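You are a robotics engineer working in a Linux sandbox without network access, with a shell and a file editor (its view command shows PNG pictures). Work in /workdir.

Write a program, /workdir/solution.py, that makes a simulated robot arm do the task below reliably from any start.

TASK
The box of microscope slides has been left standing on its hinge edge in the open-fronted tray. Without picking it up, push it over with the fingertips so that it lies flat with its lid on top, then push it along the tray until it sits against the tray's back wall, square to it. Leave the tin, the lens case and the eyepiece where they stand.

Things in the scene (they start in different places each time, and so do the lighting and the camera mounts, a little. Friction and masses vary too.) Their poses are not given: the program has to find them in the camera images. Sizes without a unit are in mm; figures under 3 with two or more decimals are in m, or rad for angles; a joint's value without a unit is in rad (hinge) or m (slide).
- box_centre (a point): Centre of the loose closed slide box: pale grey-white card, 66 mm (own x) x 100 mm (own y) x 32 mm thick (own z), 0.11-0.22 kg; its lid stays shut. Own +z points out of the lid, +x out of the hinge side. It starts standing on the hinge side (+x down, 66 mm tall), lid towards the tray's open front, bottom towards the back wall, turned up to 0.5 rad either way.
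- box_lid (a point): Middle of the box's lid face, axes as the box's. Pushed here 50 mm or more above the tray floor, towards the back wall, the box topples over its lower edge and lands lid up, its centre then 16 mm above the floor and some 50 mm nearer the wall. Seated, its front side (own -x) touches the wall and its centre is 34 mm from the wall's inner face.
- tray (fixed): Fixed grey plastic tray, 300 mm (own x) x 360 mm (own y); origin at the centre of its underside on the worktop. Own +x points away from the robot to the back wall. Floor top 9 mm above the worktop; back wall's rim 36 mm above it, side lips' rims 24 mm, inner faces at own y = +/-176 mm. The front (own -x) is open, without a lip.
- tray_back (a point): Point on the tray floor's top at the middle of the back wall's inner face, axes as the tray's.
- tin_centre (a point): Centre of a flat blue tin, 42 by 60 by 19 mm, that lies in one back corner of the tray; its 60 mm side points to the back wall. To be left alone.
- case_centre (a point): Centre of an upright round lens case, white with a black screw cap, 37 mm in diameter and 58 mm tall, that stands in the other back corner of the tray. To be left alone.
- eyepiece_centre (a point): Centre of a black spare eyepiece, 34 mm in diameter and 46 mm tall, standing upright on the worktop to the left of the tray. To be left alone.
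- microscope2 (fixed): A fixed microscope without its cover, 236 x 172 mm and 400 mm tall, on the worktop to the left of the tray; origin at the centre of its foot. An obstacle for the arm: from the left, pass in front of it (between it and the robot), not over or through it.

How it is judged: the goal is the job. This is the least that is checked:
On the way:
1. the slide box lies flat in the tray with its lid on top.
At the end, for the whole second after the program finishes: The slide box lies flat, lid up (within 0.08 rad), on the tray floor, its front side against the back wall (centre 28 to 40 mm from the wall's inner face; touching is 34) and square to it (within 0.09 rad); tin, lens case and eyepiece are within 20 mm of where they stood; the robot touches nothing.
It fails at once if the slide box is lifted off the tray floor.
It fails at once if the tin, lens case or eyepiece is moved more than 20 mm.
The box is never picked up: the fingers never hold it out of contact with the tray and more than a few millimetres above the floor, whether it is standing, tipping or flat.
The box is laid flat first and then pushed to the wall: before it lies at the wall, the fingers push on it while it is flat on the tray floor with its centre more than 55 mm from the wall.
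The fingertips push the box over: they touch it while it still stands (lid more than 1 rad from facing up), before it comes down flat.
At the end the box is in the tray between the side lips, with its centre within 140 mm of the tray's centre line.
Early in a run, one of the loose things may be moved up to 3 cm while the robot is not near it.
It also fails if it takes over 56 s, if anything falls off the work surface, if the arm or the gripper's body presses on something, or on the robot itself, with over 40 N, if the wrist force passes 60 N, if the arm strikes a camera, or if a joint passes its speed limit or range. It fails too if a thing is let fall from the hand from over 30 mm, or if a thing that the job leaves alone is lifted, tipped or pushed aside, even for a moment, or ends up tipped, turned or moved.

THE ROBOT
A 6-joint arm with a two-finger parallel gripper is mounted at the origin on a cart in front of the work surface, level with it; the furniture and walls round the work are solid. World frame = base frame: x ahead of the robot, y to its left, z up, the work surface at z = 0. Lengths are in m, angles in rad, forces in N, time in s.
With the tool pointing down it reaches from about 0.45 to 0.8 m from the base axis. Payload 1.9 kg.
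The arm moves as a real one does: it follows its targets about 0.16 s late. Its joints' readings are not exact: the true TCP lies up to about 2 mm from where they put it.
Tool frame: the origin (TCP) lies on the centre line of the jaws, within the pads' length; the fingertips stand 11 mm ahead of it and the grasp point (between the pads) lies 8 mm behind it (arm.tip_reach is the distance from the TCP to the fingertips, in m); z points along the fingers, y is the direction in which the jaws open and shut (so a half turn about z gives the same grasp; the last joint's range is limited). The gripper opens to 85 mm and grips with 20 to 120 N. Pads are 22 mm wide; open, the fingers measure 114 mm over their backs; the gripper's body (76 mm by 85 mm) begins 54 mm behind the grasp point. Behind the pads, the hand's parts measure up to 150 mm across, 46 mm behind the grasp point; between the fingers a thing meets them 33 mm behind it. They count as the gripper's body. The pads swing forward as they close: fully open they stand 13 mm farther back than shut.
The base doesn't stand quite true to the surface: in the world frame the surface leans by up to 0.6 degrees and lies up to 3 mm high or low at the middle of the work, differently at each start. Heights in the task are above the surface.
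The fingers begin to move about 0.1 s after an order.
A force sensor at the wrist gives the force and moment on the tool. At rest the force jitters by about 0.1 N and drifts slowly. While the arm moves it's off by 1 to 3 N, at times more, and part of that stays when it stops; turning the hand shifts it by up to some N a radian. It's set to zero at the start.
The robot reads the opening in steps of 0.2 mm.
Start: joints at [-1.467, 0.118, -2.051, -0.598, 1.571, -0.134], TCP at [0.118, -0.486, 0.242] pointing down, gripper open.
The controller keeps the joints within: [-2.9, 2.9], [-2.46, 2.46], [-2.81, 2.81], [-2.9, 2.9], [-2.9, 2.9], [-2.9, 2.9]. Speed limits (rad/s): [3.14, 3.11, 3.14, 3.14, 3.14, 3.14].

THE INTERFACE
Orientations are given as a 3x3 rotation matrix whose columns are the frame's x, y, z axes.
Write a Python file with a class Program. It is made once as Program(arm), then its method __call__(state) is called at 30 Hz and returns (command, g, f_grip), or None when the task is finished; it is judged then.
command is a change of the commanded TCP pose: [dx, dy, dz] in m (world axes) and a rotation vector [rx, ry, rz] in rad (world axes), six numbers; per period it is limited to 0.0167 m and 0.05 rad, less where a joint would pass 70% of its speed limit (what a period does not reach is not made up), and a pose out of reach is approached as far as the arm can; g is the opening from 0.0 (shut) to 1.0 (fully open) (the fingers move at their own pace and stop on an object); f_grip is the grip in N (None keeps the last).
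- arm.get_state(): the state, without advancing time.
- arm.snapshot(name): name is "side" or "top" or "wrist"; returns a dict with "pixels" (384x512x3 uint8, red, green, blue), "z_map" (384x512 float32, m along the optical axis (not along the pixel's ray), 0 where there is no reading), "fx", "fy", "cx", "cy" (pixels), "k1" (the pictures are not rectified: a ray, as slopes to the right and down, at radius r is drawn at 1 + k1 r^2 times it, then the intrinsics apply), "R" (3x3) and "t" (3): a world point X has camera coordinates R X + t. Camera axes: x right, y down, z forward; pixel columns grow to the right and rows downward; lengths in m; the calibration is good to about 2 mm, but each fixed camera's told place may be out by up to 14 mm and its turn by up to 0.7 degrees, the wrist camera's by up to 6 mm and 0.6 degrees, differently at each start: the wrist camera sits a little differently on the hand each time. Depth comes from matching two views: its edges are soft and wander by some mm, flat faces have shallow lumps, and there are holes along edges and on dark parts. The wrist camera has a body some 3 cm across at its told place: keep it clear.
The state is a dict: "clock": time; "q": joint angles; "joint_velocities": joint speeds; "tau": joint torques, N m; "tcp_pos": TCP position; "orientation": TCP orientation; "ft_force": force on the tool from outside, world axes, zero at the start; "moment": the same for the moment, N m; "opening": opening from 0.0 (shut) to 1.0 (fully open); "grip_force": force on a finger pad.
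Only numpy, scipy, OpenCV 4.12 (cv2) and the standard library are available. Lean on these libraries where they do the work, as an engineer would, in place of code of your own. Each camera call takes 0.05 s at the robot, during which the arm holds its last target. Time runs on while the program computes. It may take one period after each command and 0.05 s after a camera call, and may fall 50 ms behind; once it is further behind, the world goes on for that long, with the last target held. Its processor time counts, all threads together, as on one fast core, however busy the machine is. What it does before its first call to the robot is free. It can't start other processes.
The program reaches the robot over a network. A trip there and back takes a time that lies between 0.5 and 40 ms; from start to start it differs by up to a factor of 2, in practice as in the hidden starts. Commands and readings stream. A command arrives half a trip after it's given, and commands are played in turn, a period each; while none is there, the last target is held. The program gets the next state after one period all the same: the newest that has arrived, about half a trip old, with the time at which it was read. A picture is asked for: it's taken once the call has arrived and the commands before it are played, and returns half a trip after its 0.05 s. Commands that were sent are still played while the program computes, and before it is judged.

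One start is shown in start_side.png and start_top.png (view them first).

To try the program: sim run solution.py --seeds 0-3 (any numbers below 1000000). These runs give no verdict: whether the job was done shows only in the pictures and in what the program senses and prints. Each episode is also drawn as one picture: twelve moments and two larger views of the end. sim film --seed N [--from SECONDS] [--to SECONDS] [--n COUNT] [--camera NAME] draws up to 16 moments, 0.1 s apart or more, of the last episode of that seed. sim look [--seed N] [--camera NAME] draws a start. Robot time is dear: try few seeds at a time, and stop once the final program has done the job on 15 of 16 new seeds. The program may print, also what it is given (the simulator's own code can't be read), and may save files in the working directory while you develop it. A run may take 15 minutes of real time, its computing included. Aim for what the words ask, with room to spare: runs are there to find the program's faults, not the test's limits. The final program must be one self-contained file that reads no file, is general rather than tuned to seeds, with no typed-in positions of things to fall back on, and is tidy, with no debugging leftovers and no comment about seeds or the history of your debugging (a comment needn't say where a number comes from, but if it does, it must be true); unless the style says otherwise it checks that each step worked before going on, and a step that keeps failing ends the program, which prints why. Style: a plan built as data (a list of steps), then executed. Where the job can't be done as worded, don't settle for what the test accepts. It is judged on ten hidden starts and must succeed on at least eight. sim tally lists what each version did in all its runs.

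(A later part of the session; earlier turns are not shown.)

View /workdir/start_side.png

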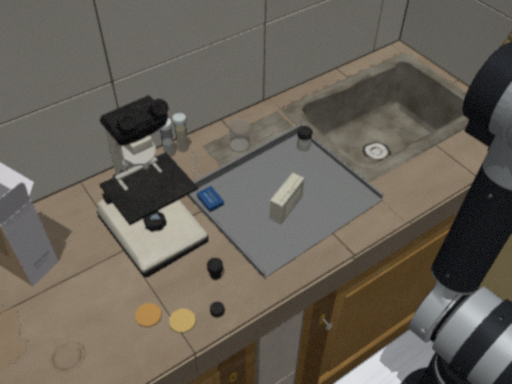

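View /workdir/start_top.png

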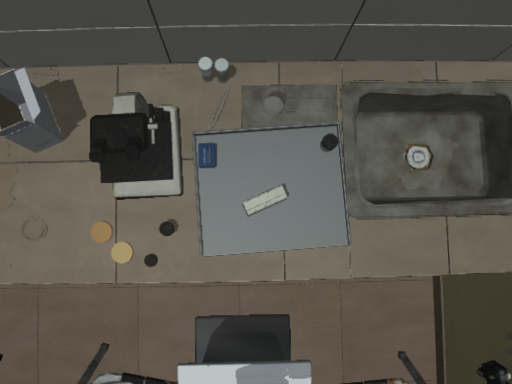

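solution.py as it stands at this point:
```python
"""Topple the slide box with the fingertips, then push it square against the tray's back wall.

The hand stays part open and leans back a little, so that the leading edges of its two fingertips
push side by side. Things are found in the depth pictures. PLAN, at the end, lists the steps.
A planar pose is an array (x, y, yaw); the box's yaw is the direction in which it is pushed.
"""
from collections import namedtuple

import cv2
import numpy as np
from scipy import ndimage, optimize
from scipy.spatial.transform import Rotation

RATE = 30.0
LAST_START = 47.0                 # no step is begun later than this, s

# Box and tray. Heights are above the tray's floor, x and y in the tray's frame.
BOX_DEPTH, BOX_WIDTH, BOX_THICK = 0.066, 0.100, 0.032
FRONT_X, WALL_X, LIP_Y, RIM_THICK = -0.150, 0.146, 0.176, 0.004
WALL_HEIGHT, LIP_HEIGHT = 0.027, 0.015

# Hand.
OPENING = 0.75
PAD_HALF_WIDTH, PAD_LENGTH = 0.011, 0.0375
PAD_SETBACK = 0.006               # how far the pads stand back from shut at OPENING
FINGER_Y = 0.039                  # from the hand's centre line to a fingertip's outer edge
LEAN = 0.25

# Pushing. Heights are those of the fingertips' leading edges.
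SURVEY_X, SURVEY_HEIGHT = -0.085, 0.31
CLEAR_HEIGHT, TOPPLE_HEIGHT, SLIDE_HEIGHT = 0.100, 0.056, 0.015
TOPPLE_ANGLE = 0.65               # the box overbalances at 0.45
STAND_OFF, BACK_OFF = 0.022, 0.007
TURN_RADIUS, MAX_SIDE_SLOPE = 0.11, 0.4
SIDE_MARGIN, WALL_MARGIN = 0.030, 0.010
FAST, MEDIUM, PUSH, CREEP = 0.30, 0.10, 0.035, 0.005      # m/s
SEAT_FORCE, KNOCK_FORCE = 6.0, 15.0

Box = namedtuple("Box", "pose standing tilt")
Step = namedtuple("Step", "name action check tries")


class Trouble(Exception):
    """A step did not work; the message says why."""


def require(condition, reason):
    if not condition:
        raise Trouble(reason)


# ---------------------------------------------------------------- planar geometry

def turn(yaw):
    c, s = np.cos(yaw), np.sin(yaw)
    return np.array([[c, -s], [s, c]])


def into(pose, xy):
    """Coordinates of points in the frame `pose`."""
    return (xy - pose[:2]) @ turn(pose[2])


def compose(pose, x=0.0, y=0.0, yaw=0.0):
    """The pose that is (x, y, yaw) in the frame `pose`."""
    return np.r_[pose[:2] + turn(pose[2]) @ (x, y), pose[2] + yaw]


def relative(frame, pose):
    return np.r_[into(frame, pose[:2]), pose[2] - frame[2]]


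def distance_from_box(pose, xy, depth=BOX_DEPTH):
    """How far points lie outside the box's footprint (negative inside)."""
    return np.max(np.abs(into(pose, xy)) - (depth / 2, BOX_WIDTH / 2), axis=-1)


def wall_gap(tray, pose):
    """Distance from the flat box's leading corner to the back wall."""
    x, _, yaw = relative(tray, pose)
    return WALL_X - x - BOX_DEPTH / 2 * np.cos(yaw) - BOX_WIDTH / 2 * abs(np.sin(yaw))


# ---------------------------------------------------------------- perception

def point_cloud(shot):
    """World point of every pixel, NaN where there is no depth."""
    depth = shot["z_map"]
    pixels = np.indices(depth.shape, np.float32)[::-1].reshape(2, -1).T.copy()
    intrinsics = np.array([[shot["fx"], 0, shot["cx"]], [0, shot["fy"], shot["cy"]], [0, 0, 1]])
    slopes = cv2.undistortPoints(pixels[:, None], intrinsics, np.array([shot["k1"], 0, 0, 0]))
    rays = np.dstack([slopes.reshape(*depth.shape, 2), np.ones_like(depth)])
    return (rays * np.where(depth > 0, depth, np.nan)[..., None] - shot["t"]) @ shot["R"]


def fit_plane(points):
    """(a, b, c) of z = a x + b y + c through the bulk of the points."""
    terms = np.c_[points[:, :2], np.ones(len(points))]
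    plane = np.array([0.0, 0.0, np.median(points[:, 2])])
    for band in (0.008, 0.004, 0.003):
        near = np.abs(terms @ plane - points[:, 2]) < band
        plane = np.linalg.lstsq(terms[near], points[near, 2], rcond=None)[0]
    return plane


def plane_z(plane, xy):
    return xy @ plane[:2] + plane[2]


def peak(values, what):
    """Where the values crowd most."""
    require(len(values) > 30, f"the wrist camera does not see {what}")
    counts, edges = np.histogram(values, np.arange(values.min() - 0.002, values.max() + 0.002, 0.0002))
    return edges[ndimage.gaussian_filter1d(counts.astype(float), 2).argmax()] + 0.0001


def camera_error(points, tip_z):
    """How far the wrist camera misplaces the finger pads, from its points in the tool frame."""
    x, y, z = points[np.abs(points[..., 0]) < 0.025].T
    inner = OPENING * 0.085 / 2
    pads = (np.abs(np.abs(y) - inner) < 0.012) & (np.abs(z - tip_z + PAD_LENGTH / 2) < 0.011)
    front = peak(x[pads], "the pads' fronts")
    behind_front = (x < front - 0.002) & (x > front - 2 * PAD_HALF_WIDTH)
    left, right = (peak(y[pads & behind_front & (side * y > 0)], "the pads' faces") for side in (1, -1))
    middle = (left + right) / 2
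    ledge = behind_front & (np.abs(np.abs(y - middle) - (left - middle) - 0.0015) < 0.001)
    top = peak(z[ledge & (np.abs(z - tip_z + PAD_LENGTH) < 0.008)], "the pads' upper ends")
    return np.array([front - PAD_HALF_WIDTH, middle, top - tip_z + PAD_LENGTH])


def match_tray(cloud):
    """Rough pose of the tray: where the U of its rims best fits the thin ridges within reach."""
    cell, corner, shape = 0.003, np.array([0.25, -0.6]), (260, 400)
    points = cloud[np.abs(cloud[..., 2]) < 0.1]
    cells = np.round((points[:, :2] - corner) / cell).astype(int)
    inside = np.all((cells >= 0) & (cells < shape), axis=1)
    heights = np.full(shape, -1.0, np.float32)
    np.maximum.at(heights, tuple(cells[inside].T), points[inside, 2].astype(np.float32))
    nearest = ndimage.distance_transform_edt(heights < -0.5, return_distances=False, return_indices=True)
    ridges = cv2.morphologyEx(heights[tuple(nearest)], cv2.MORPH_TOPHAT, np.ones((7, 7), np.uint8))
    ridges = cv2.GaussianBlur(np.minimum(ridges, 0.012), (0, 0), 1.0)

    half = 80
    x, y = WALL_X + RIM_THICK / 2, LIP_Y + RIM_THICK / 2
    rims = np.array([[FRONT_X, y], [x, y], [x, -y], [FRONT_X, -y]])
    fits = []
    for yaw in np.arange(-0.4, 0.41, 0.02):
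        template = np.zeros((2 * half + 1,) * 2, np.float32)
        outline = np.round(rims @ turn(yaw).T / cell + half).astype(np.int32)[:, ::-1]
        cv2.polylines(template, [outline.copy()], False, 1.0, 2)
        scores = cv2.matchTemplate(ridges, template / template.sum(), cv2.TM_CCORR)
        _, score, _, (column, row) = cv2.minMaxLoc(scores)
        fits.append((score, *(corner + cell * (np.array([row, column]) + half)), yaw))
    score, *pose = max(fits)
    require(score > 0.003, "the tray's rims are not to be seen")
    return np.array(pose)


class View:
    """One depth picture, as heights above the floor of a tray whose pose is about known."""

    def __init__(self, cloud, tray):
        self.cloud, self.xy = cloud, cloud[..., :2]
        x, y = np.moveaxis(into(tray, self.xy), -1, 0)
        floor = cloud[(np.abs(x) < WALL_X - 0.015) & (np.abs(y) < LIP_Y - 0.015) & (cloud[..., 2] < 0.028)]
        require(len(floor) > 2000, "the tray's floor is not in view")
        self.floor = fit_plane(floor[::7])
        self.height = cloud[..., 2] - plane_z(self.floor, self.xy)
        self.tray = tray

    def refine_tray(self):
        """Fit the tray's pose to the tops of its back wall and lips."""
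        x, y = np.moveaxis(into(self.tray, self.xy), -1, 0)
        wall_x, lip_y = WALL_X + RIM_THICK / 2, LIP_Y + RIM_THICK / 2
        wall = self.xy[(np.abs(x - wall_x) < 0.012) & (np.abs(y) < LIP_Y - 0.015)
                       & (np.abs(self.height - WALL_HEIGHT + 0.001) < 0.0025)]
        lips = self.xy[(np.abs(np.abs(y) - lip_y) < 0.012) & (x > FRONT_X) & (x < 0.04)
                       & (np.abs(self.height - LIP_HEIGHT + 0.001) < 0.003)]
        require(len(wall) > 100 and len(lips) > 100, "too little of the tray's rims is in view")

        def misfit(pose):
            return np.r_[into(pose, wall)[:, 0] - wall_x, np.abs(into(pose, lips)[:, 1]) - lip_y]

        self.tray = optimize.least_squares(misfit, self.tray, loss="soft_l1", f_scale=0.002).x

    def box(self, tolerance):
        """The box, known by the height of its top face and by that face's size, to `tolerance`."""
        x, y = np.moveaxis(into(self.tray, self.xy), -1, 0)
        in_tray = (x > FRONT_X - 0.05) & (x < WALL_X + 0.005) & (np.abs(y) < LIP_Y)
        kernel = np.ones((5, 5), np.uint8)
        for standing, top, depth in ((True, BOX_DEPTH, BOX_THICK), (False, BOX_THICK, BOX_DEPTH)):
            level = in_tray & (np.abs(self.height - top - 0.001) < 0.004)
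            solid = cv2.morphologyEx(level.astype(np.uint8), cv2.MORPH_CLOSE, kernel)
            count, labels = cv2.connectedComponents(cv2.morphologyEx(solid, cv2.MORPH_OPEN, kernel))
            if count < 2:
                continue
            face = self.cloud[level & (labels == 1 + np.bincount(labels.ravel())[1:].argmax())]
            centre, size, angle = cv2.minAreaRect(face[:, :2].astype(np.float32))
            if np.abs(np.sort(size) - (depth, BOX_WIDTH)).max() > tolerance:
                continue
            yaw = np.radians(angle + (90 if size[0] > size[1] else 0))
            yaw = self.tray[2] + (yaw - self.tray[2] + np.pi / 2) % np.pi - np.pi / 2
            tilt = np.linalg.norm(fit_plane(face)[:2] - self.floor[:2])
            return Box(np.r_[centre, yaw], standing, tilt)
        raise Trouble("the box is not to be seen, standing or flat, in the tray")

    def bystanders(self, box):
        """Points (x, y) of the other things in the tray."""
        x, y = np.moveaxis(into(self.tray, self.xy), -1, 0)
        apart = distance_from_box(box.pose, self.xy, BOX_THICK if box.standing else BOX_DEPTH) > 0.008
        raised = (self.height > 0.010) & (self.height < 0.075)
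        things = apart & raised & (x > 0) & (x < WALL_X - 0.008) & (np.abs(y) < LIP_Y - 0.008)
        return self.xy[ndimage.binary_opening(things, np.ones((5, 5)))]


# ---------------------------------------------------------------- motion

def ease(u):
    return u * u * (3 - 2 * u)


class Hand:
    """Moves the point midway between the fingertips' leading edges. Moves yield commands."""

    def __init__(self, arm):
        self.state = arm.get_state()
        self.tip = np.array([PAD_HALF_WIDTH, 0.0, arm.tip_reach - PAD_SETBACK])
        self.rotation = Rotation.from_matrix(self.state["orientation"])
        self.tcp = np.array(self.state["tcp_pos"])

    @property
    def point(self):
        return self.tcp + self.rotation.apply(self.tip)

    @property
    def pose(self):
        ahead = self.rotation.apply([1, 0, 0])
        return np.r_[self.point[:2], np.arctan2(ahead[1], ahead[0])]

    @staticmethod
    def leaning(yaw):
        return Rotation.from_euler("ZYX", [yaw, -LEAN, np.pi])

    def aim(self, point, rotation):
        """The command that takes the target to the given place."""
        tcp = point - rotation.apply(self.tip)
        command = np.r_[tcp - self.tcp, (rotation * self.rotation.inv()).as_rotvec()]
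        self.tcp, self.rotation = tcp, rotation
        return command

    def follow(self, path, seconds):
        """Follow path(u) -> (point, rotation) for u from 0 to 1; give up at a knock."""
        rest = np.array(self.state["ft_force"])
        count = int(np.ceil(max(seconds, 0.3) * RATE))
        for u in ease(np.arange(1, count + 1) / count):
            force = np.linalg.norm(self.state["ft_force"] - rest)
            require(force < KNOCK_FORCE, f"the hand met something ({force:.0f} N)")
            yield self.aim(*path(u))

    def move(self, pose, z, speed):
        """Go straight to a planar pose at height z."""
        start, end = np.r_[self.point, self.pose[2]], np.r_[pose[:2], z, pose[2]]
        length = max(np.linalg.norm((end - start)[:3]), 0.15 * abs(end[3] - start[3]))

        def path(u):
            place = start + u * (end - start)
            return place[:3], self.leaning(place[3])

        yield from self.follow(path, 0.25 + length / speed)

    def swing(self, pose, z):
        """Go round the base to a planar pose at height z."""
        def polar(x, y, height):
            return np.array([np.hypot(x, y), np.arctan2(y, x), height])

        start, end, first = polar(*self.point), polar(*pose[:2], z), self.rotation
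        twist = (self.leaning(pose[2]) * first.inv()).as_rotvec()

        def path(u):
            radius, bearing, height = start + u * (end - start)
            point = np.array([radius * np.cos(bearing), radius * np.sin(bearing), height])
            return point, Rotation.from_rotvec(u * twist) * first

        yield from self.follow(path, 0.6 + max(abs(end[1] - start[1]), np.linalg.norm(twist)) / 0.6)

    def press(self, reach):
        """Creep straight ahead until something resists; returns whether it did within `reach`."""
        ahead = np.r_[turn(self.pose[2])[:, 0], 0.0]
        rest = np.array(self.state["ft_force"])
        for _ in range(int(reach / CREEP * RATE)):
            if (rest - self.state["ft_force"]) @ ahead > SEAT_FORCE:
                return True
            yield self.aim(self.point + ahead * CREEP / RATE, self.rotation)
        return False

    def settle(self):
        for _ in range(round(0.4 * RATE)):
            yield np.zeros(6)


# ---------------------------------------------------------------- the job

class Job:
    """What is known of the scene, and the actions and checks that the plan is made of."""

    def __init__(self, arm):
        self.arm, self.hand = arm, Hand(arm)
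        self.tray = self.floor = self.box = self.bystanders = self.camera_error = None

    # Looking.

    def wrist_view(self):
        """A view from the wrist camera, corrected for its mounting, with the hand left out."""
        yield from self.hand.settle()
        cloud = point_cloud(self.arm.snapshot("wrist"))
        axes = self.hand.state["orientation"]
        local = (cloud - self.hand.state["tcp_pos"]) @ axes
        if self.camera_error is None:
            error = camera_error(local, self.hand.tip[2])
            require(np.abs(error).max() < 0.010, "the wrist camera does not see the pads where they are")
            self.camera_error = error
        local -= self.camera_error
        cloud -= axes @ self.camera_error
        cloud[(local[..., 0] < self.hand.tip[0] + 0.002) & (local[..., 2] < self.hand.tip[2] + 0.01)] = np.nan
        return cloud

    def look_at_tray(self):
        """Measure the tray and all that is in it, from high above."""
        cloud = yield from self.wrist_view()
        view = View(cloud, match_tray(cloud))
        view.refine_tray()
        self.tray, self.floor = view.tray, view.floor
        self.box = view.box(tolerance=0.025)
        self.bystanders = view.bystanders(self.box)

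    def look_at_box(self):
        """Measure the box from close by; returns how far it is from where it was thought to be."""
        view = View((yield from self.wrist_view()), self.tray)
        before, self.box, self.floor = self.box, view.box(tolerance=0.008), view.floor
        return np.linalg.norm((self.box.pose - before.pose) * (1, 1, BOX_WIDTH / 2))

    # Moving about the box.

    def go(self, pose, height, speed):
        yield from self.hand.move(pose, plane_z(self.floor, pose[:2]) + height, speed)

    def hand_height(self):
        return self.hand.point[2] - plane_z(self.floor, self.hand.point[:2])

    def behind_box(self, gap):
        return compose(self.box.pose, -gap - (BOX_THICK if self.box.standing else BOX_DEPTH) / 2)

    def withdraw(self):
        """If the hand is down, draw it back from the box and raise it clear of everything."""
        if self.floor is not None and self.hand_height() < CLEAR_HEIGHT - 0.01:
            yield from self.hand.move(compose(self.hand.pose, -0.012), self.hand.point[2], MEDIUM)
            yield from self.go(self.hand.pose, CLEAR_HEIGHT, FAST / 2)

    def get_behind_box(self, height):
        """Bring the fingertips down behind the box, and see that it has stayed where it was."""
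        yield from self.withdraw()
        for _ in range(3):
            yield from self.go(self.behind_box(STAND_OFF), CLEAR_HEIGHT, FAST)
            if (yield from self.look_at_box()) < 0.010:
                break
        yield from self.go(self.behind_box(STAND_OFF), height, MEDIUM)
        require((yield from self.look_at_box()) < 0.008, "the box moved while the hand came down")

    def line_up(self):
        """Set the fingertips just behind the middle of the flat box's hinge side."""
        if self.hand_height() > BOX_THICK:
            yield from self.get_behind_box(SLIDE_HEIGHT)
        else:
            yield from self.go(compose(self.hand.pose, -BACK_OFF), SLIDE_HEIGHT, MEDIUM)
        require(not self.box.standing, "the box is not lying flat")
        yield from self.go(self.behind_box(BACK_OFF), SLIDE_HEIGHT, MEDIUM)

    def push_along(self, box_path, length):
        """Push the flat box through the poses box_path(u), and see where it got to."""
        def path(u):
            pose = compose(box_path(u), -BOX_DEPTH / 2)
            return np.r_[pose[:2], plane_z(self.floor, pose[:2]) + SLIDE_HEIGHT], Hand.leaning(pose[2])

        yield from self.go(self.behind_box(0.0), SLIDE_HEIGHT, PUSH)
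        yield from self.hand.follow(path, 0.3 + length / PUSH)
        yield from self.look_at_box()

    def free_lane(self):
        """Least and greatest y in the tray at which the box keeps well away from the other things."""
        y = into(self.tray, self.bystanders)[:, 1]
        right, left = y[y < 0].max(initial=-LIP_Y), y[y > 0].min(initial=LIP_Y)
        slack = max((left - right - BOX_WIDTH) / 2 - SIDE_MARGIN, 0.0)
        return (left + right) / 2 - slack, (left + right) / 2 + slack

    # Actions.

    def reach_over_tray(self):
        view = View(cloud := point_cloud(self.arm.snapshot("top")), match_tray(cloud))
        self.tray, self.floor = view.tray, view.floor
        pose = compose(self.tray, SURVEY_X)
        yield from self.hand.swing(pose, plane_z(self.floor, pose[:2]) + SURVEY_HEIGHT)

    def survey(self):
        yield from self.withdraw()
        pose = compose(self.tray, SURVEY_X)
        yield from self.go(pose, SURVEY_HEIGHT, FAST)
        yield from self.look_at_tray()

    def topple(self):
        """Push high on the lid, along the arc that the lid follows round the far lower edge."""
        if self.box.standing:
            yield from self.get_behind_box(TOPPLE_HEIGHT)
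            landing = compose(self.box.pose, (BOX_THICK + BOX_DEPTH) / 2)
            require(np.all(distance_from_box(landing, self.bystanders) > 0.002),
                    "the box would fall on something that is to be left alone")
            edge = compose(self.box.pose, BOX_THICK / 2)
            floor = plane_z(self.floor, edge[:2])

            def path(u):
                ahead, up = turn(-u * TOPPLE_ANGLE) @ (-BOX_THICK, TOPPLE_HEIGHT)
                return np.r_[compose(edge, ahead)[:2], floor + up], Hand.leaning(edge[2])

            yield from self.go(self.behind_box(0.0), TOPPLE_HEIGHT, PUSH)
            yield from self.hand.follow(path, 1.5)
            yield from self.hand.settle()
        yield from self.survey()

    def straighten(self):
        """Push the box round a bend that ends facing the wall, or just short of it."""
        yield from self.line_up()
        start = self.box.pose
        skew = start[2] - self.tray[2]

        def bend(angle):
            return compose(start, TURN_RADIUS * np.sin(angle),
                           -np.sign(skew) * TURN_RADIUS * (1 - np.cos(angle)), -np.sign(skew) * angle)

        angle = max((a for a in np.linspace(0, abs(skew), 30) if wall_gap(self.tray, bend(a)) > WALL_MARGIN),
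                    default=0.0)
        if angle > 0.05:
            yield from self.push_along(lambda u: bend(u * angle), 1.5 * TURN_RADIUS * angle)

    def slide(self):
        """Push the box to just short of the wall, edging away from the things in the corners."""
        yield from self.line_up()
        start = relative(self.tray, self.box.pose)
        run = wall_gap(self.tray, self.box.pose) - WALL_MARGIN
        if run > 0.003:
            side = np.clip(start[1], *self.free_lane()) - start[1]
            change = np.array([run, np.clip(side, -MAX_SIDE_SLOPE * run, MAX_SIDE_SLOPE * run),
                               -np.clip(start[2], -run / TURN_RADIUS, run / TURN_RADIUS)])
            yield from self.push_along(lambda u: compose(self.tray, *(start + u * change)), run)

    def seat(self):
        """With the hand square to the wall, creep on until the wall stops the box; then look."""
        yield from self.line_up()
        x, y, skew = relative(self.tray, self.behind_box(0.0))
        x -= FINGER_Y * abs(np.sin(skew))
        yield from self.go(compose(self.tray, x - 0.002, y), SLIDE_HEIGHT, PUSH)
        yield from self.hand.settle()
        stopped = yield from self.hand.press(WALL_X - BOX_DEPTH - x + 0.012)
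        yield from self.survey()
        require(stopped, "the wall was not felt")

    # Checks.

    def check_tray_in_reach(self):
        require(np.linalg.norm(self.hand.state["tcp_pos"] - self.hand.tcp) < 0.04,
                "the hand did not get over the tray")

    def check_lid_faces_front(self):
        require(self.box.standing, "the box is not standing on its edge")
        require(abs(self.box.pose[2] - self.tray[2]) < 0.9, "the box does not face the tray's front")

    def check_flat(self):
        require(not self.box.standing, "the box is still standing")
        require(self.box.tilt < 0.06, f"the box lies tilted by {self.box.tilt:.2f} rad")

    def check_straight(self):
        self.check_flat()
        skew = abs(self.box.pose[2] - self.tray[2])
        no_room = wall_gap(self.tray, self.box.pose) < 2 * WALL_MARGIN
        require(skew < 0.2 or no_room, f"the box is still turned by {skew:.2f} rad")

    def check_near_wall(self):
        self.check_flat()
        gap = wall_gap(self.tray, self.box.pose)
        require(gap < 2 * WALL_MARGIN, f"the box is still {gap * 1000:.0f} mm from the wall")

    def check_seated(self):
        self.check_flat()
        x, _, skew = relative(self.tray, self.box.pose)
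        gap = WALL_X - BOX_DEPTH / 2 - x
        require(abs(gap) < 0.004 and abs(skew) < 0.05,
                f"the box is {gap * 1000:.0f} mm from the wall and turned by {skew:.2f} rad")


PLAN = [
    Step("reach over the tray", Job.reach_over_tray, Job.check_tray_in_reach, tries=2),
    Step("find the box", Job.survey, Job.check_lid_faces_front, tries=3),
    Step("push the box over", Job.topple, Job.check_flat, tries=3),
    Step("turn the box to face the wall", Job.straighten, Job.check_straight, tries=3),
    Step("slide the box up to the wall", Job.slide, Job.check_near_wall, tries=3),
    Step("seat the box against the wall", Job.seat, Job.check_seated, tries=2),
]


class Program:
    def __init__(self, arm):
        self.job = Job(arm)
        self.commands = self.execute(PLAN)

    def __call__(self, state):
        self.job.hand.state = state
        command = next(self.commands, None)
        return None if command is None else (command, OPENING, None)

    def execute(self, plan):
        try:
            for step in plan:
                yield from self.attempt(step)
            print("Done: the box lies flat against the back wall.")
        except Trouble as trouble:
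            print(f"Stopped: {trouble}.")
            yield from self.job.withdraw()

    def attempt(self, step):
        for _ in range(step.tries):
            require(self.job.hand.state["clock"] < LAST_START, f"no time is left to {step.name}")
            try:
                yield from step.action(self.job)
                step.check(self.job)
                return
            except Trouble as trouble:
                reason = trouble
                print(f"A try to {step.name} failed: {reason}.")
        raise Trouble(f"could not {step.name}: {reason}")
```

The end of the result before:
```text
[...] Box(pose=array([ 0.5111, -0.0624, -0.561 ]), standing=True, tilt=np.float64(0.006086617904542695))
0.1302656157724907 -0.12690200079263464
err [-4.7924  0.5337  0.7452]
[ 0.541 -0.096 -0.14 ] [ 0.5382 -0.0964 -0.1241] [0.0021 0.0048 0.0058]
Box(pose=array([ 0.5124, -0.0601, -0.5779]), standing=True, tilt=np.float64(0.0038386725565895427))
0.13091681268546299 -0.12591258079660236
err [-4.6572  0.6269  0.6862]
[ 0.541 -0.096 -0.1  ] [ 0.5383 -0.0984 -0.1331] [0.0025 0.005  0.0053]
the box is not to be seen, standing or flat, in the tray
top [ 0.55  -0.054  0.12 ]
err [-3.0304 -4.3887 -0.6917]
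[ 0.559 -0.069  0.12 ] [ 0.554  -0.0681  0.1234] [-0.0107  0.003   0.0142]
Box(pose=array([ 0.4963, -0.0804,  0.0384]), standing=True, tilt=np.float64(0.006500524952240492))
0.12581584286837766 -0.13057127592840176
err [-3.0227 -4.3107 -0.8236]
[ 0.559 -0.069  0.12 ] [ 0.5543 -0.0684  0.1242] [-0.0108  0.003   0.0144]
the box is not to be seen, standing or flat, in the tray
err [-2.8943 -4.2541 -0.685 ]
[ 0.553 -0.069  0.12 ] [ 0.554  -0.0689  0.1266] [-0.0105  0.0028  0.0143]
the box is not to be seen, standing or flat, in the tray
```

```bash
cd /workdir; sed -i 's/cloud\[..., 2\] < 0.028/cloud[..., 2] < 0.036/' solution.py
cat > dev/log.py <<'E'

np.set_printoptions(precision=3,suppress=True,linewidth=200)
def _wrap(name):
    f=getattr(Job,name)
    def g(self,*a):
        r=yield from f(self,*a)
        b=self.box; rel=relative(self.tray,b.pose)
        s=f"{self.hand.state['clock']:5.1f} {name} box {rel*(1e3,1e3,1)} st={b.standing} tilt={b.tilt:.3f} gap={wall_gap(self.tray,b.pose)*1e3:.1f} hand_in_box={relative(b.pose,self.hand.pose)*(1e3,1e3,1)} h={self.hand_height()*1e3:.1f}"
        if name=='look_at_tray': s+=f" tray={self.tray} lane={np.array(self.free_lane())*1e3} err={self.camera_error*1e3}"
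        print(s); return r
    setattr(Job,name,g)
_wrap('look_at_tray');_wrap('look_at_box')
_p=Hand.press
def press(self,reach):
    rest=self.state['ft_force'].copy(); a=np.r_[turn(self.pose[2])[:,0],0]; p0=self.point; L=[]
    g=_p(self,reach)
    while True:
        try: c=next(g)
        except StopIteration as e: r=e.value; break
        L.append((rest-self.state['ft_force'])@a); yield c
    print('press',r,'reach',round(reach*1e3,1),'cmd',round((self.point-p0)@a*1e3,1),'lag',round((self.tcp-self.state['tcp_pos'])@a*1e3,1),np.round(L[::4],1),np.round(L[-4:],1))
    return r
Hand.press=press
E
cat > dev/run.sh <<'E'
cat solution.py dev/log.py > dev/logged.py; sim run dev/logged.py --seeds $1
E
bash dev/run.sh 0-2
```

```text
seed 0: ran (29.09 s, 0.28 s of it while the program computed)
  peaks (forces smoothed over 0.04 s; joint_speed as a share of its limit): {'wrist_N': 13.0, 'joint_speed': 0.45}
  printed:
      3.4 look_at_tray box [-18.742  28.381   0.222] st=True tilt=0.005 gap=121.5 hand_in_box=[-59.464 -13.942  -0.248] h=309.5 tray=[ 0.563 -0.094 -0.135] lane=[-49.555  52.154] err=[-3.396  1.878 -2.409]
      4.9 look_at_box box [-17.478  26.791   0.224] st=True tilt=0.002 gap=120.2 hand_in_box=[-38.88    1.875  -0.001] h=101.2
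      6.1 look_at_box box [-17.131  26.682   0.225] st=True tilt=0.003 gap=119.8 hand_in_box=[-38.314   0.244  -0.002] h=56.2
     11.3 look_at_tray box [29.379 39.773  0.216] st=False tilt=0.001 gap=73.7 hand_in_box=[-120.204  -14.596   -0.217] h=308.7 tray=[ 0.563 -0.094 -0.133] lane=[-49.838  51.971] err=[-3.396  1.878 -2.409]
     12.9 look_at_box box [30.123 38.342  0.225] st=False tilt=0.001 gap=72.5 hand_in_box=[-55.404   2.076  -0.009] h=101.1
     14.5 look_at_box box [30.431 37.294  0.231] st=False tilt=0.001 gap=72.0 hand_in_box=[-55.059   1.418  -0.006] h=15.4
     17.2 look_at_box box [54.872 40.135  0.004] st=False tilt=0.000 gap=57.9 hand_in_box=[-32.243   0.222  -0.004] h=14.9
     20.5 look_at_box box [101.954  39.913  -0.002] st=False tilt=0.002 gap=11.0 hand_in_box=[-32.17    0.172   0.002] h=14.9
    press True reach 23.1 cmd 14.3 lag 0.9 [0.  0.3 0.1 0.2 0.2 0.1 1.2 1.5 1.5 1.4 1.2 1.1 1.2 1.5 1.1 1.5 1.2 0.9 1.1 1.  1.4 2.6] [1.5 1.6 2.6 4.3]
     27.6 look_at_tray box [110.873  43.207  -0.022] st=False tilt=0.002 gap=1.0 hand_in_box=[-194.588  -47.306    0.023] h=308.4 tray=[ 0.562 -0.094 -0.134] lane=[-49.407  52.192] err=[-3.396  1.878 -2.409]
    Done: the box lies flat against the back wall.
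seed 1: ran (30.16 s, 0.27 s of it while the program computed)
  peaks (forces smoothed over 0.04 s; joint_speed as a share of its limit): {'wrist_N': 14.32, 'joint_speed': 0.56}
  printed:
      3.9 look_at_tray box [-59.188  -5.374  -0.091] st=True tilt=0.008 gap=167.8 hand_in_box=[-32.49   22.007   0.087] h=303.3 tray=[ 0.557 -0.072  0.124] lane=[-49.69  45.76] err=[-3.169 -4.287 -0.676]
      5.4 look_at_box box [-58.427  -5.034  -0.09 ] st=True tilt=0.004 gap=167.1 hand_in_box=[-38.728  -0.36   -0.001] h=99.7
      6.5 look_at_box box [-57.976  -5.667  -0.09 ] st=True tilt=0.003 gap=166.6 hand_in_box=[-38.506   0.564   0.001] h=56.0
     11.7 look_at_tray box [-10.965  -9.48   -0.091] st=False tilt=0.002 gap=119.6 hand_in_box=[-74.481   2.864   0.088] h=310.3 tray=[ 0.557 -0.072  0.126] lane=[-50.146  46.104] err=[-3.169 -4.287 -0.676]
     13.2 look_at_box box [-9.386 -9.762 -0.085] st=False tilt=0.000 gap=118.3 hand_in_box=[-56.596   0.488  -0.006] h=99.6
     14.8 look_at_box box [ -9.262 -10.159  -0.095] st=False tilt=0.000 gap=117.7 hand_in_box=[-55.158  -0.204   0.011] h=14.9
     16.9 look_at_box box [ 0.931 -9.961  0.003] st=False tilt=0.001 gap=111.9 hand_in_box=[-32.719  -0.601  -0.003] h=14.9
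     21.8 look_at_box box [102.41   -9.865   0.013] st=False tilt=0.002 gap=9.9 hand_in_box=[-32.555   0.323  -0.013] h=14.6
    press True reach 23.1 cmd 13.3 lag 1.1 [ 0.   0.   0.   0.2 -0.1 -0.   1.2  1.2  1.1  1.1  1.2  0.6  1.   0.7  0.7  0.7  0.8  0.6  0.6  0.8] [0.8 1.4 3.1 4.8]
     28.7 look_at_tray box [112.717  -9.912  -0.005] st=False tilt=0.001 gap=0.0 hand_in_box=[-197.75     8.677    0.006] h=310.8 tray=[ 0.557 -0.072  0.126] lane=[-50.178  46.623] err=[-3.169 -4.287 -0.676]
    Done: the box lies flat against the back wall.
seed 2: ran (29.91 s, 0.27 s of it while the program computed)
  peaks (forces smoothed over 0.04 s; joint_speed as a share of its limit): {'wrist_N': 15.32, 'joint_speed': 0.51}
  printed:
      3.5 look_at_tray box [-34.439  25.199  -0.447] st=True tilt=0.000 gap=129.1 hand_in_box=[-25.366 -33.935   0.45 ] h=319.7 tray=[ 0.542 -0.097 -0.123] lane=[-47.12   51.653] err=[-4.696  0.601  0.664]
      5.0 look_at_box box [-34.398  25.909  -0.446] st=True tilt=0.000 gap=129.1 hand_in_box=[-37.73  -0.64  -0.  ] h=100.7
      6.2 look_at_box box [-34.246  25.705  -0.447] st=True tilt=0.001 gap=128.9 hand_in_box=[-38.225   0.102   0.   ] h=56.2
     11.4 look_at_tray box [ 9.154  4.436 -0.45 ] st=False tilt=0.002 gap=85.4 hand_in_box=[-83.073 -44.677   0.45 ] h=309.1 tray=[ 0.542 -0.098 -0.123] lane=[-46.178  52.304] err=[-4.696  0.601  0.664]
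     12.9 look_at_box box [ 9.659  5.906 -0.448] st=False tilt=0.001 gap=84.9 hand_in_box=[-54.817  -1.463  -0.001] h=100.7
     14.5 look_at_box box [ 9.505  5.6   -0.449] st=False tilt=0.000 gap=85.1 hand_in_box=[-54.994   0.33    0.   ] h=15.3
     18.3 look_at_box box [56.474 -5.648 -0.003] st=False tilt=0.002 gap=56.4 hand_in_box=[-32.259   0.261   0.003] h=15.0
     21.5 look_at_box box [102.     -4.168   0.001] st=False tilt=0.002 gap=11.0 hand_in_box=[-32.159  -1.452  -0.001] h=15.0
    press True reach 23.0 cmd 13.3 lag 0.9 [ 0.   0.1  0.2 -0.  -0.  -0.2  2.2  2.3  2.2  2.4  2.6  2.6  2.5  2.8  2.8  2.8  2.9  3.   3.   3.3] [3.3 3.1 3.3 5.7]
     28.4 look_at_tray box [111.73   -6.885   0.001] st=False tilt=0.005 gap=1.2 hand_in_box=[-196.769    7.031   -0.001] h=308.8 tray=[ 0.542 -0.097 -0.123] lane=[-45.676  52.126] err=[-4.696  0.601  0.664]
    Done: the box lies flat against the back wall.
seed 0 drawn, picture: /workdir/pics/film_14_0.png
seed 1 drawn, picture: /workdir/pics/film_14_1.png
seed 2 drawn, picture: /workdir/pics/film_14_2.png
3 run
```

View /workdir/pics/film_14_0.png

```bash
cd /workdir; sim film --seed 0 --from 6.8 --to 9.8 --n 16 --camera side;  sim film --seed 0 --from 23 --to 27 --n 12 --camera wrist
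```

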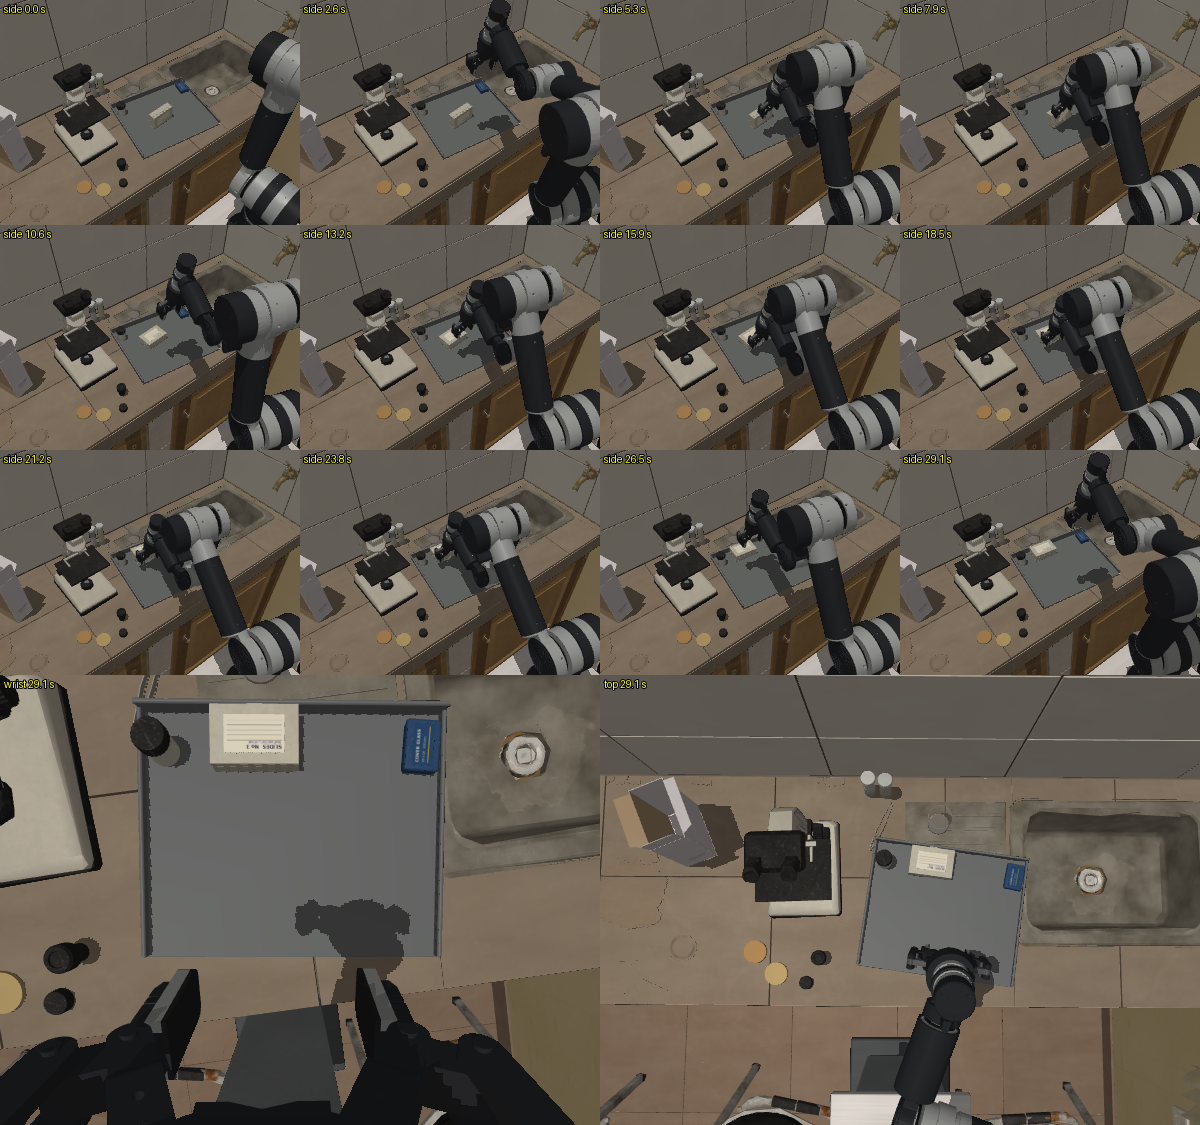

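```text
picture: /workdir/pics/part_0_0.png
picture: /workdir/pics/part_1_0.png
```

View /workdir/pics/part_0_0.png

View /workdir/pics/part_1_0.png

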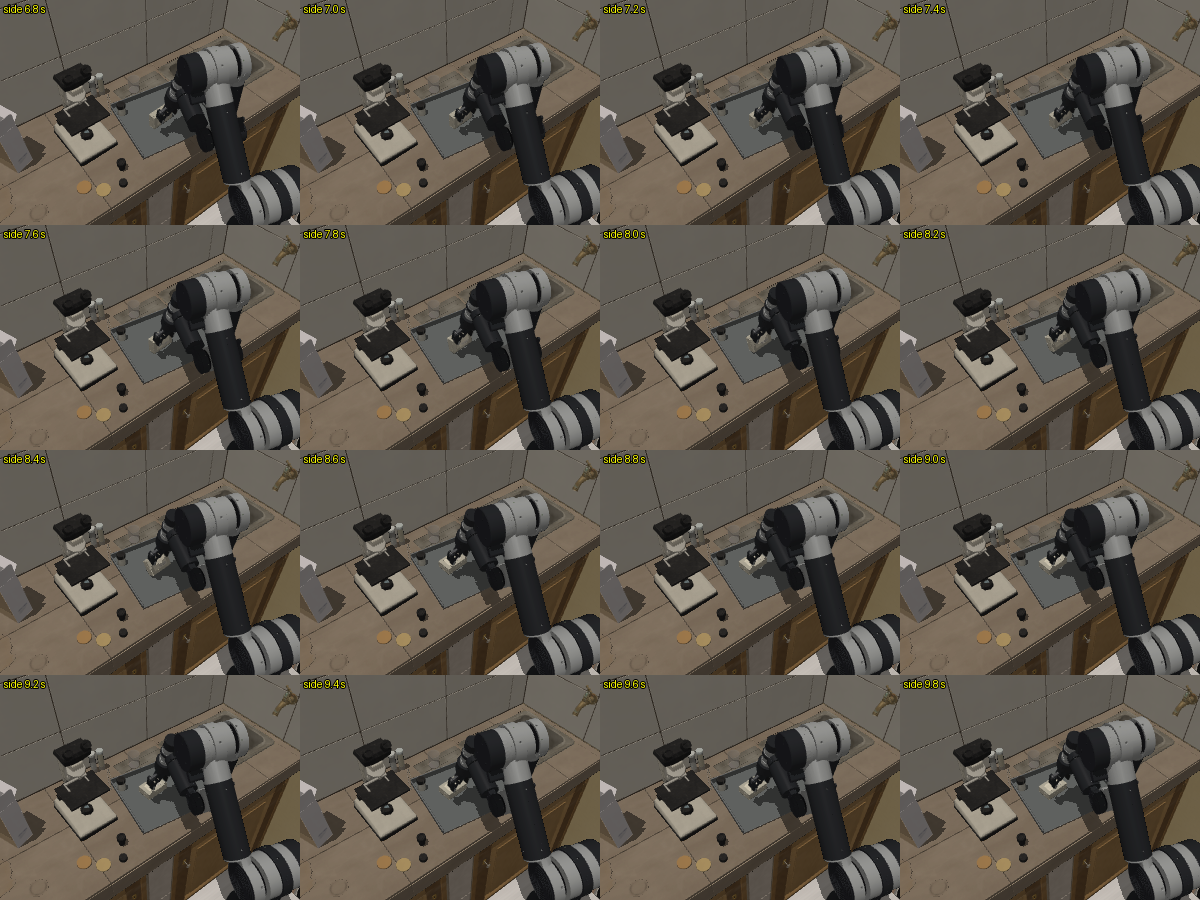

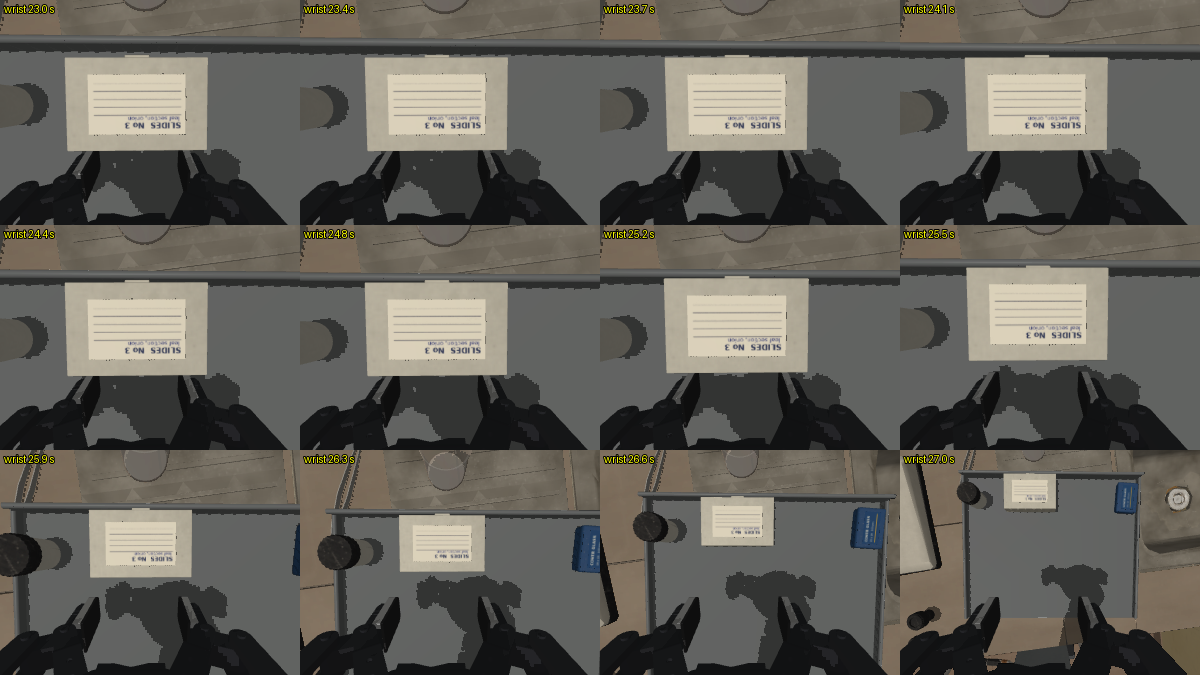

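```bash
cd /workdir; python3 - <<'E'
s=open('solution.py').read()
def rep(a,b):
    global s
    assert s.count(a)==1,a
    s=s.replace(a,b)
rep("-0.085, 0.31","-0.075, 0.34")
rep("0.30, 0.10, 0.035, 0.005 ","0.25, 0.10, 0.035, 0.003 ")
rep("= 6.0, 15.0","= 6.5, 15.0")
rep('''        """Creep straight ahead until something resists; returns whether it did within `reach`."""
        ahead = np.r_[turn(self.pose[2])[:, 0], 0.0]
        rest = np.array(self.state["ft_force"])
        for _ in range(int(reach / CREEP * RATE)):
            if (rest - self.state["ft_force"]) @ ahead > SEAT_FORCE:
                return True
''','''        """Creep ahead until something resists, then ease off; returns whether it did within `reach`."""
        ahead = np.r_[turn(self.pose[2])[:, 0], 0.0]
        rest = np.array(self.state["ft_force"])
        for _ in range(int(reach / CREEP * RATE)):
            if (rest - self.state["ft_force"]) @ ahead > SEAT_FORCE:
                for _ in range(round(0.5 * RATE)):
                    yield self.aim(self.point - ahead * 2 * CREEP / RATE, self.rotation)
                return True
''')
rep('''    def settle(self):
        for _ in range(round(0.4 * RATE)):
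            yield np.zeros(6)
''','''    def settle(self):
        """Let the arm come to rest; if it fell short of the target, go on from where it is."""
        for _ in range(round(0.4 * RATE)):
            yield np.zeros(6)
        if np.linalg.norm(self.state["tcp_pos"] - self.tcp) > 0.004:
            self.tcp = np.array(self.state["tcp_pos"])
            self.rotation = Rotation.from_matrix(self.state["orientation"])
''')
rep('''        yield from self.hand.swing(pose, plane_z(self.floor, pose[:2]) + SURVEY_HEIGHT)
''','''        yield from self.hand.swing(pose, plane_z(self.floor, pose[:2]) + SURVEY_HEIGHT)
        yield from self.hand.settle()
''')
rep('''    def check_tray_in_reach(self):
        require(np.linalg.norm(self.hand.state["tcp_pos"] - self.hand.tcp) < 0.04,
                "the hand did not get over the tray")
''','''    def check_over_tray(self):
        miss = np.linalg.norm(self.hand.pose[:2] - compose(self.tray, SURVEY_X)[:2])
        require(miss < 0.03, "the hand did not get over the tray")
''')
rep("Job.check_tray_in_reach","Job.check_over_tray")
open('solution.py','w').write(s)
E
cat >> dev/log.py <<'E'
_s=Hand.settle
def settle(self):
    t=self.tcp
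    yield from _s(self)
    if t is not self.tcp: print('RESYNC',(self.tcp-t)*1e3)
Hand.settle=settle
E
cp dev/log.py dev/log0.py
cat >> dev/log.py <<'E'
_p2=Hand.press
def press2(self,reach):
    r=yield from _p2(self,reach); self.trace=30; return r
Hand.press=press2
_c=Program.__call__; H=[]
def call(self,st):
    h=self.job.hand; H.append((st['clock'],*st['tcp_pos']*1e3,*st['ft_force']))
    if getattr(h,'trace',0):
        h.trace-=1
        if not h.trace: print(np.array(H[-60::2]))
    return _c(self,st)
Program.__call__=call
E
bash dev/run.sh 0; sim film --seed 0 --from 27 --to 29.3 --n 12 --camera wrist; cp dev/log0.py dev/log.py
```

```text
seed 0: ran (33.02 s, 0.21 s of it while the program computed)
  peaks (forces smoothed over 0.04 s; joint_speed as a share of its limit): {'wrist_N': 12.75, 'joint_speed': 0.4}
  printed:
      3.8 look_at_tray box [-18.349  28.483   0.24 ] st=True tilt=0.003 gap=120.4 hand_in_box=[-50.565 -16.144  -0.263] h=339.3 tray=[ 0.563 -0.094 -0.137] lane=[-48.748  52.67 ] err=[-3.517  1.744 -2.294]
      5.5 look_at_box box [-17.357  26.195   0.237] st=True tilt=0.002 gap=119.5 hand_in_box=[-38.427   2.35    0.003] h=101.3
      6.7 look_at_box box [-17.207  25.936   0.227] st=True tilt=0.003 gap=119.8 hand_in_box=[-38.085  -0.106   0.01 ] h=56.2
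     12.2 look_at_tray box [28.621 39.838  0.239] st=False tilt=0.002 gap=73.5 hand_in_box=[-110.051  -13.78    -0.24 ] h=338.6 tray=[ 0.563 -0.094 -0.136] lane=[-49.644  53.716] err=[-3.517  1.744 -2.294]
     14.0 look_at_box box [30.141 38.471  0.221] st=False tilt=0.001 gap=72.7 hand_in_box=[-56.174   0.654   0.018] h=101.2
     15.6 look_at_box box [30.236 37.534  0.232] st=False tilt=0.001 gap=72.2 hand_in_box=[-54.874   1.525  -0.011] h=15.4
     18.3 look_at_box box [54.838 40.302  0.015] st=False tilt=0.001 gap=57.4 hand_in_box=[-32.332   0.647  -0.015] h=14.9
     21.6 look_at_box box [101.508  40.794  -0.001] st=False tilt=0.001 gap=11.4 hand_in_box=[-32.24   -0.533   0.001] h=14.8
    press True reach 23.5 cmd 11.6 lag -2.2 [ 0.   0.1 -0.2 -0.1 -0.1 -0.  -0.   0.3  0.6  1.   1.1  1.   0.8  1.4  1.   0.9  0.9  1.2  0.8  0.8  0.9  1.   1.   0.6  1.1  0.8  0.9  1.   1.   1.1  0.8  1.1  0.8  1.1  0.8  1.2  5.3 10.5 11.2
     11.1  7.8] [11.2 11.3 10.4  7.8]
    [[ 27.475 635.084 -62.854  29.075  -2.293   0.034  -0.048]
     [ 27.542 635.271 -62.881  29.053  -1.889  -0.212  -0.141]
     [ 27.608 635.484 -62.844  29.068  -2.079  -0.515   0.05 ]
     [ 27.675 635.703 -62.765  29.082  -2.122  -0.498  -0.353]
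     [ 27.742 635.91  -62.736  29.081  -2.468  -0.606  -0.07 ]
     [ 27.808 636.045 -62.721  29.034  -3.999  -0.159   1.162]
     [ 27.875 636.146 -62.716  28.977  -6.517   0.008   2.388]
     [ 27.942 636.248 -62.748  28.953  -9.165   0.287   3.875]
     [ 28.008 636.326 -62.745  28.917 -11.727   0.574   5.495]
     [ 28.075 636.355 -62.73   28.916 -12.385   0.827   6.297]
     [ 28.142 636.336 -62.744  28.893 -12.371   0.896   5.949]
     [ 28.208 636.35  -62.739  28.907 -12.225   0.974   5.966]
     [ 28.275 636.334 -62.732  28.887 -12.316   0.816   5.981]
     [ 28.342 636.35  -62.725  28.924 -12.413   0.939   6.147]
     [ 28.408 636.261 -62.726  28.849  -8.985   0.191   6.187]
     [ 28.475 635.987 -62.655  28.621  -2.672  -0.729   0.812]
     [ 28.542 635.536 -62.559  28.475  -1.029  -0.624  -0.29 ]
     [ 28.608 634.562 -62.347  28.227  -0.887  -0.653  -0.468]
     [ 28.675 632.663 -61.933  27.493  -0.768  -0.784   0.487]
     [ 28.742 629.973 -61.368  26.727  -1.624  -0.273  -0.066]
     [ 28.808 627.206 -60.788  26.793  -1.065  -0.761  -0.022]
     [ 28.875 624.818 -60.274  27.324  -1.994  -0.858  -0.384]
     [ 28.942 623.204 -59.933  27.927  -0.993  -0.112   0.063]
     [ 29.008 622.374 -59.763  28.67   -0.76   -0.374  -0.419]
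     [ 29.075 622.474 -59.777  31.269  -0.67   -0.667  -0.82 ]
     [ 29.142 622.865 -59.874  35.734  -0.268  -0.799  -0.131]
     [ 29.208 622.671 -59.826  40.831  -1.027  -1.51   -0.699]
     [ 29.275 622.593 -59.796  47.561  -1.524  -0.632  -0.328]
     [ 29.342 622.696 -59.839  55.589  -1.104   0.286   0.215]
     [ 29.408 622.823 -59.863  64.293  -1.797  -1.364   1.052]]
     31.6 look_at_tray box [111.576  44.712  -0.008] st=False tilt=0.003 gap=1.0 hand_in_box=[-186.145  -46.297    0.007] h=338.4 tray=[ 0.563 -0.094 -0.135] lane=[-50.37   53.508] err=[-3.517  1.744 -2.294]
    Done: the box lies flat against the back wall.
seed 0 drawn, picture: /workdir/pics/film_15_0.png
1 run
picture: /workdir/pics/part_2_0.png
```

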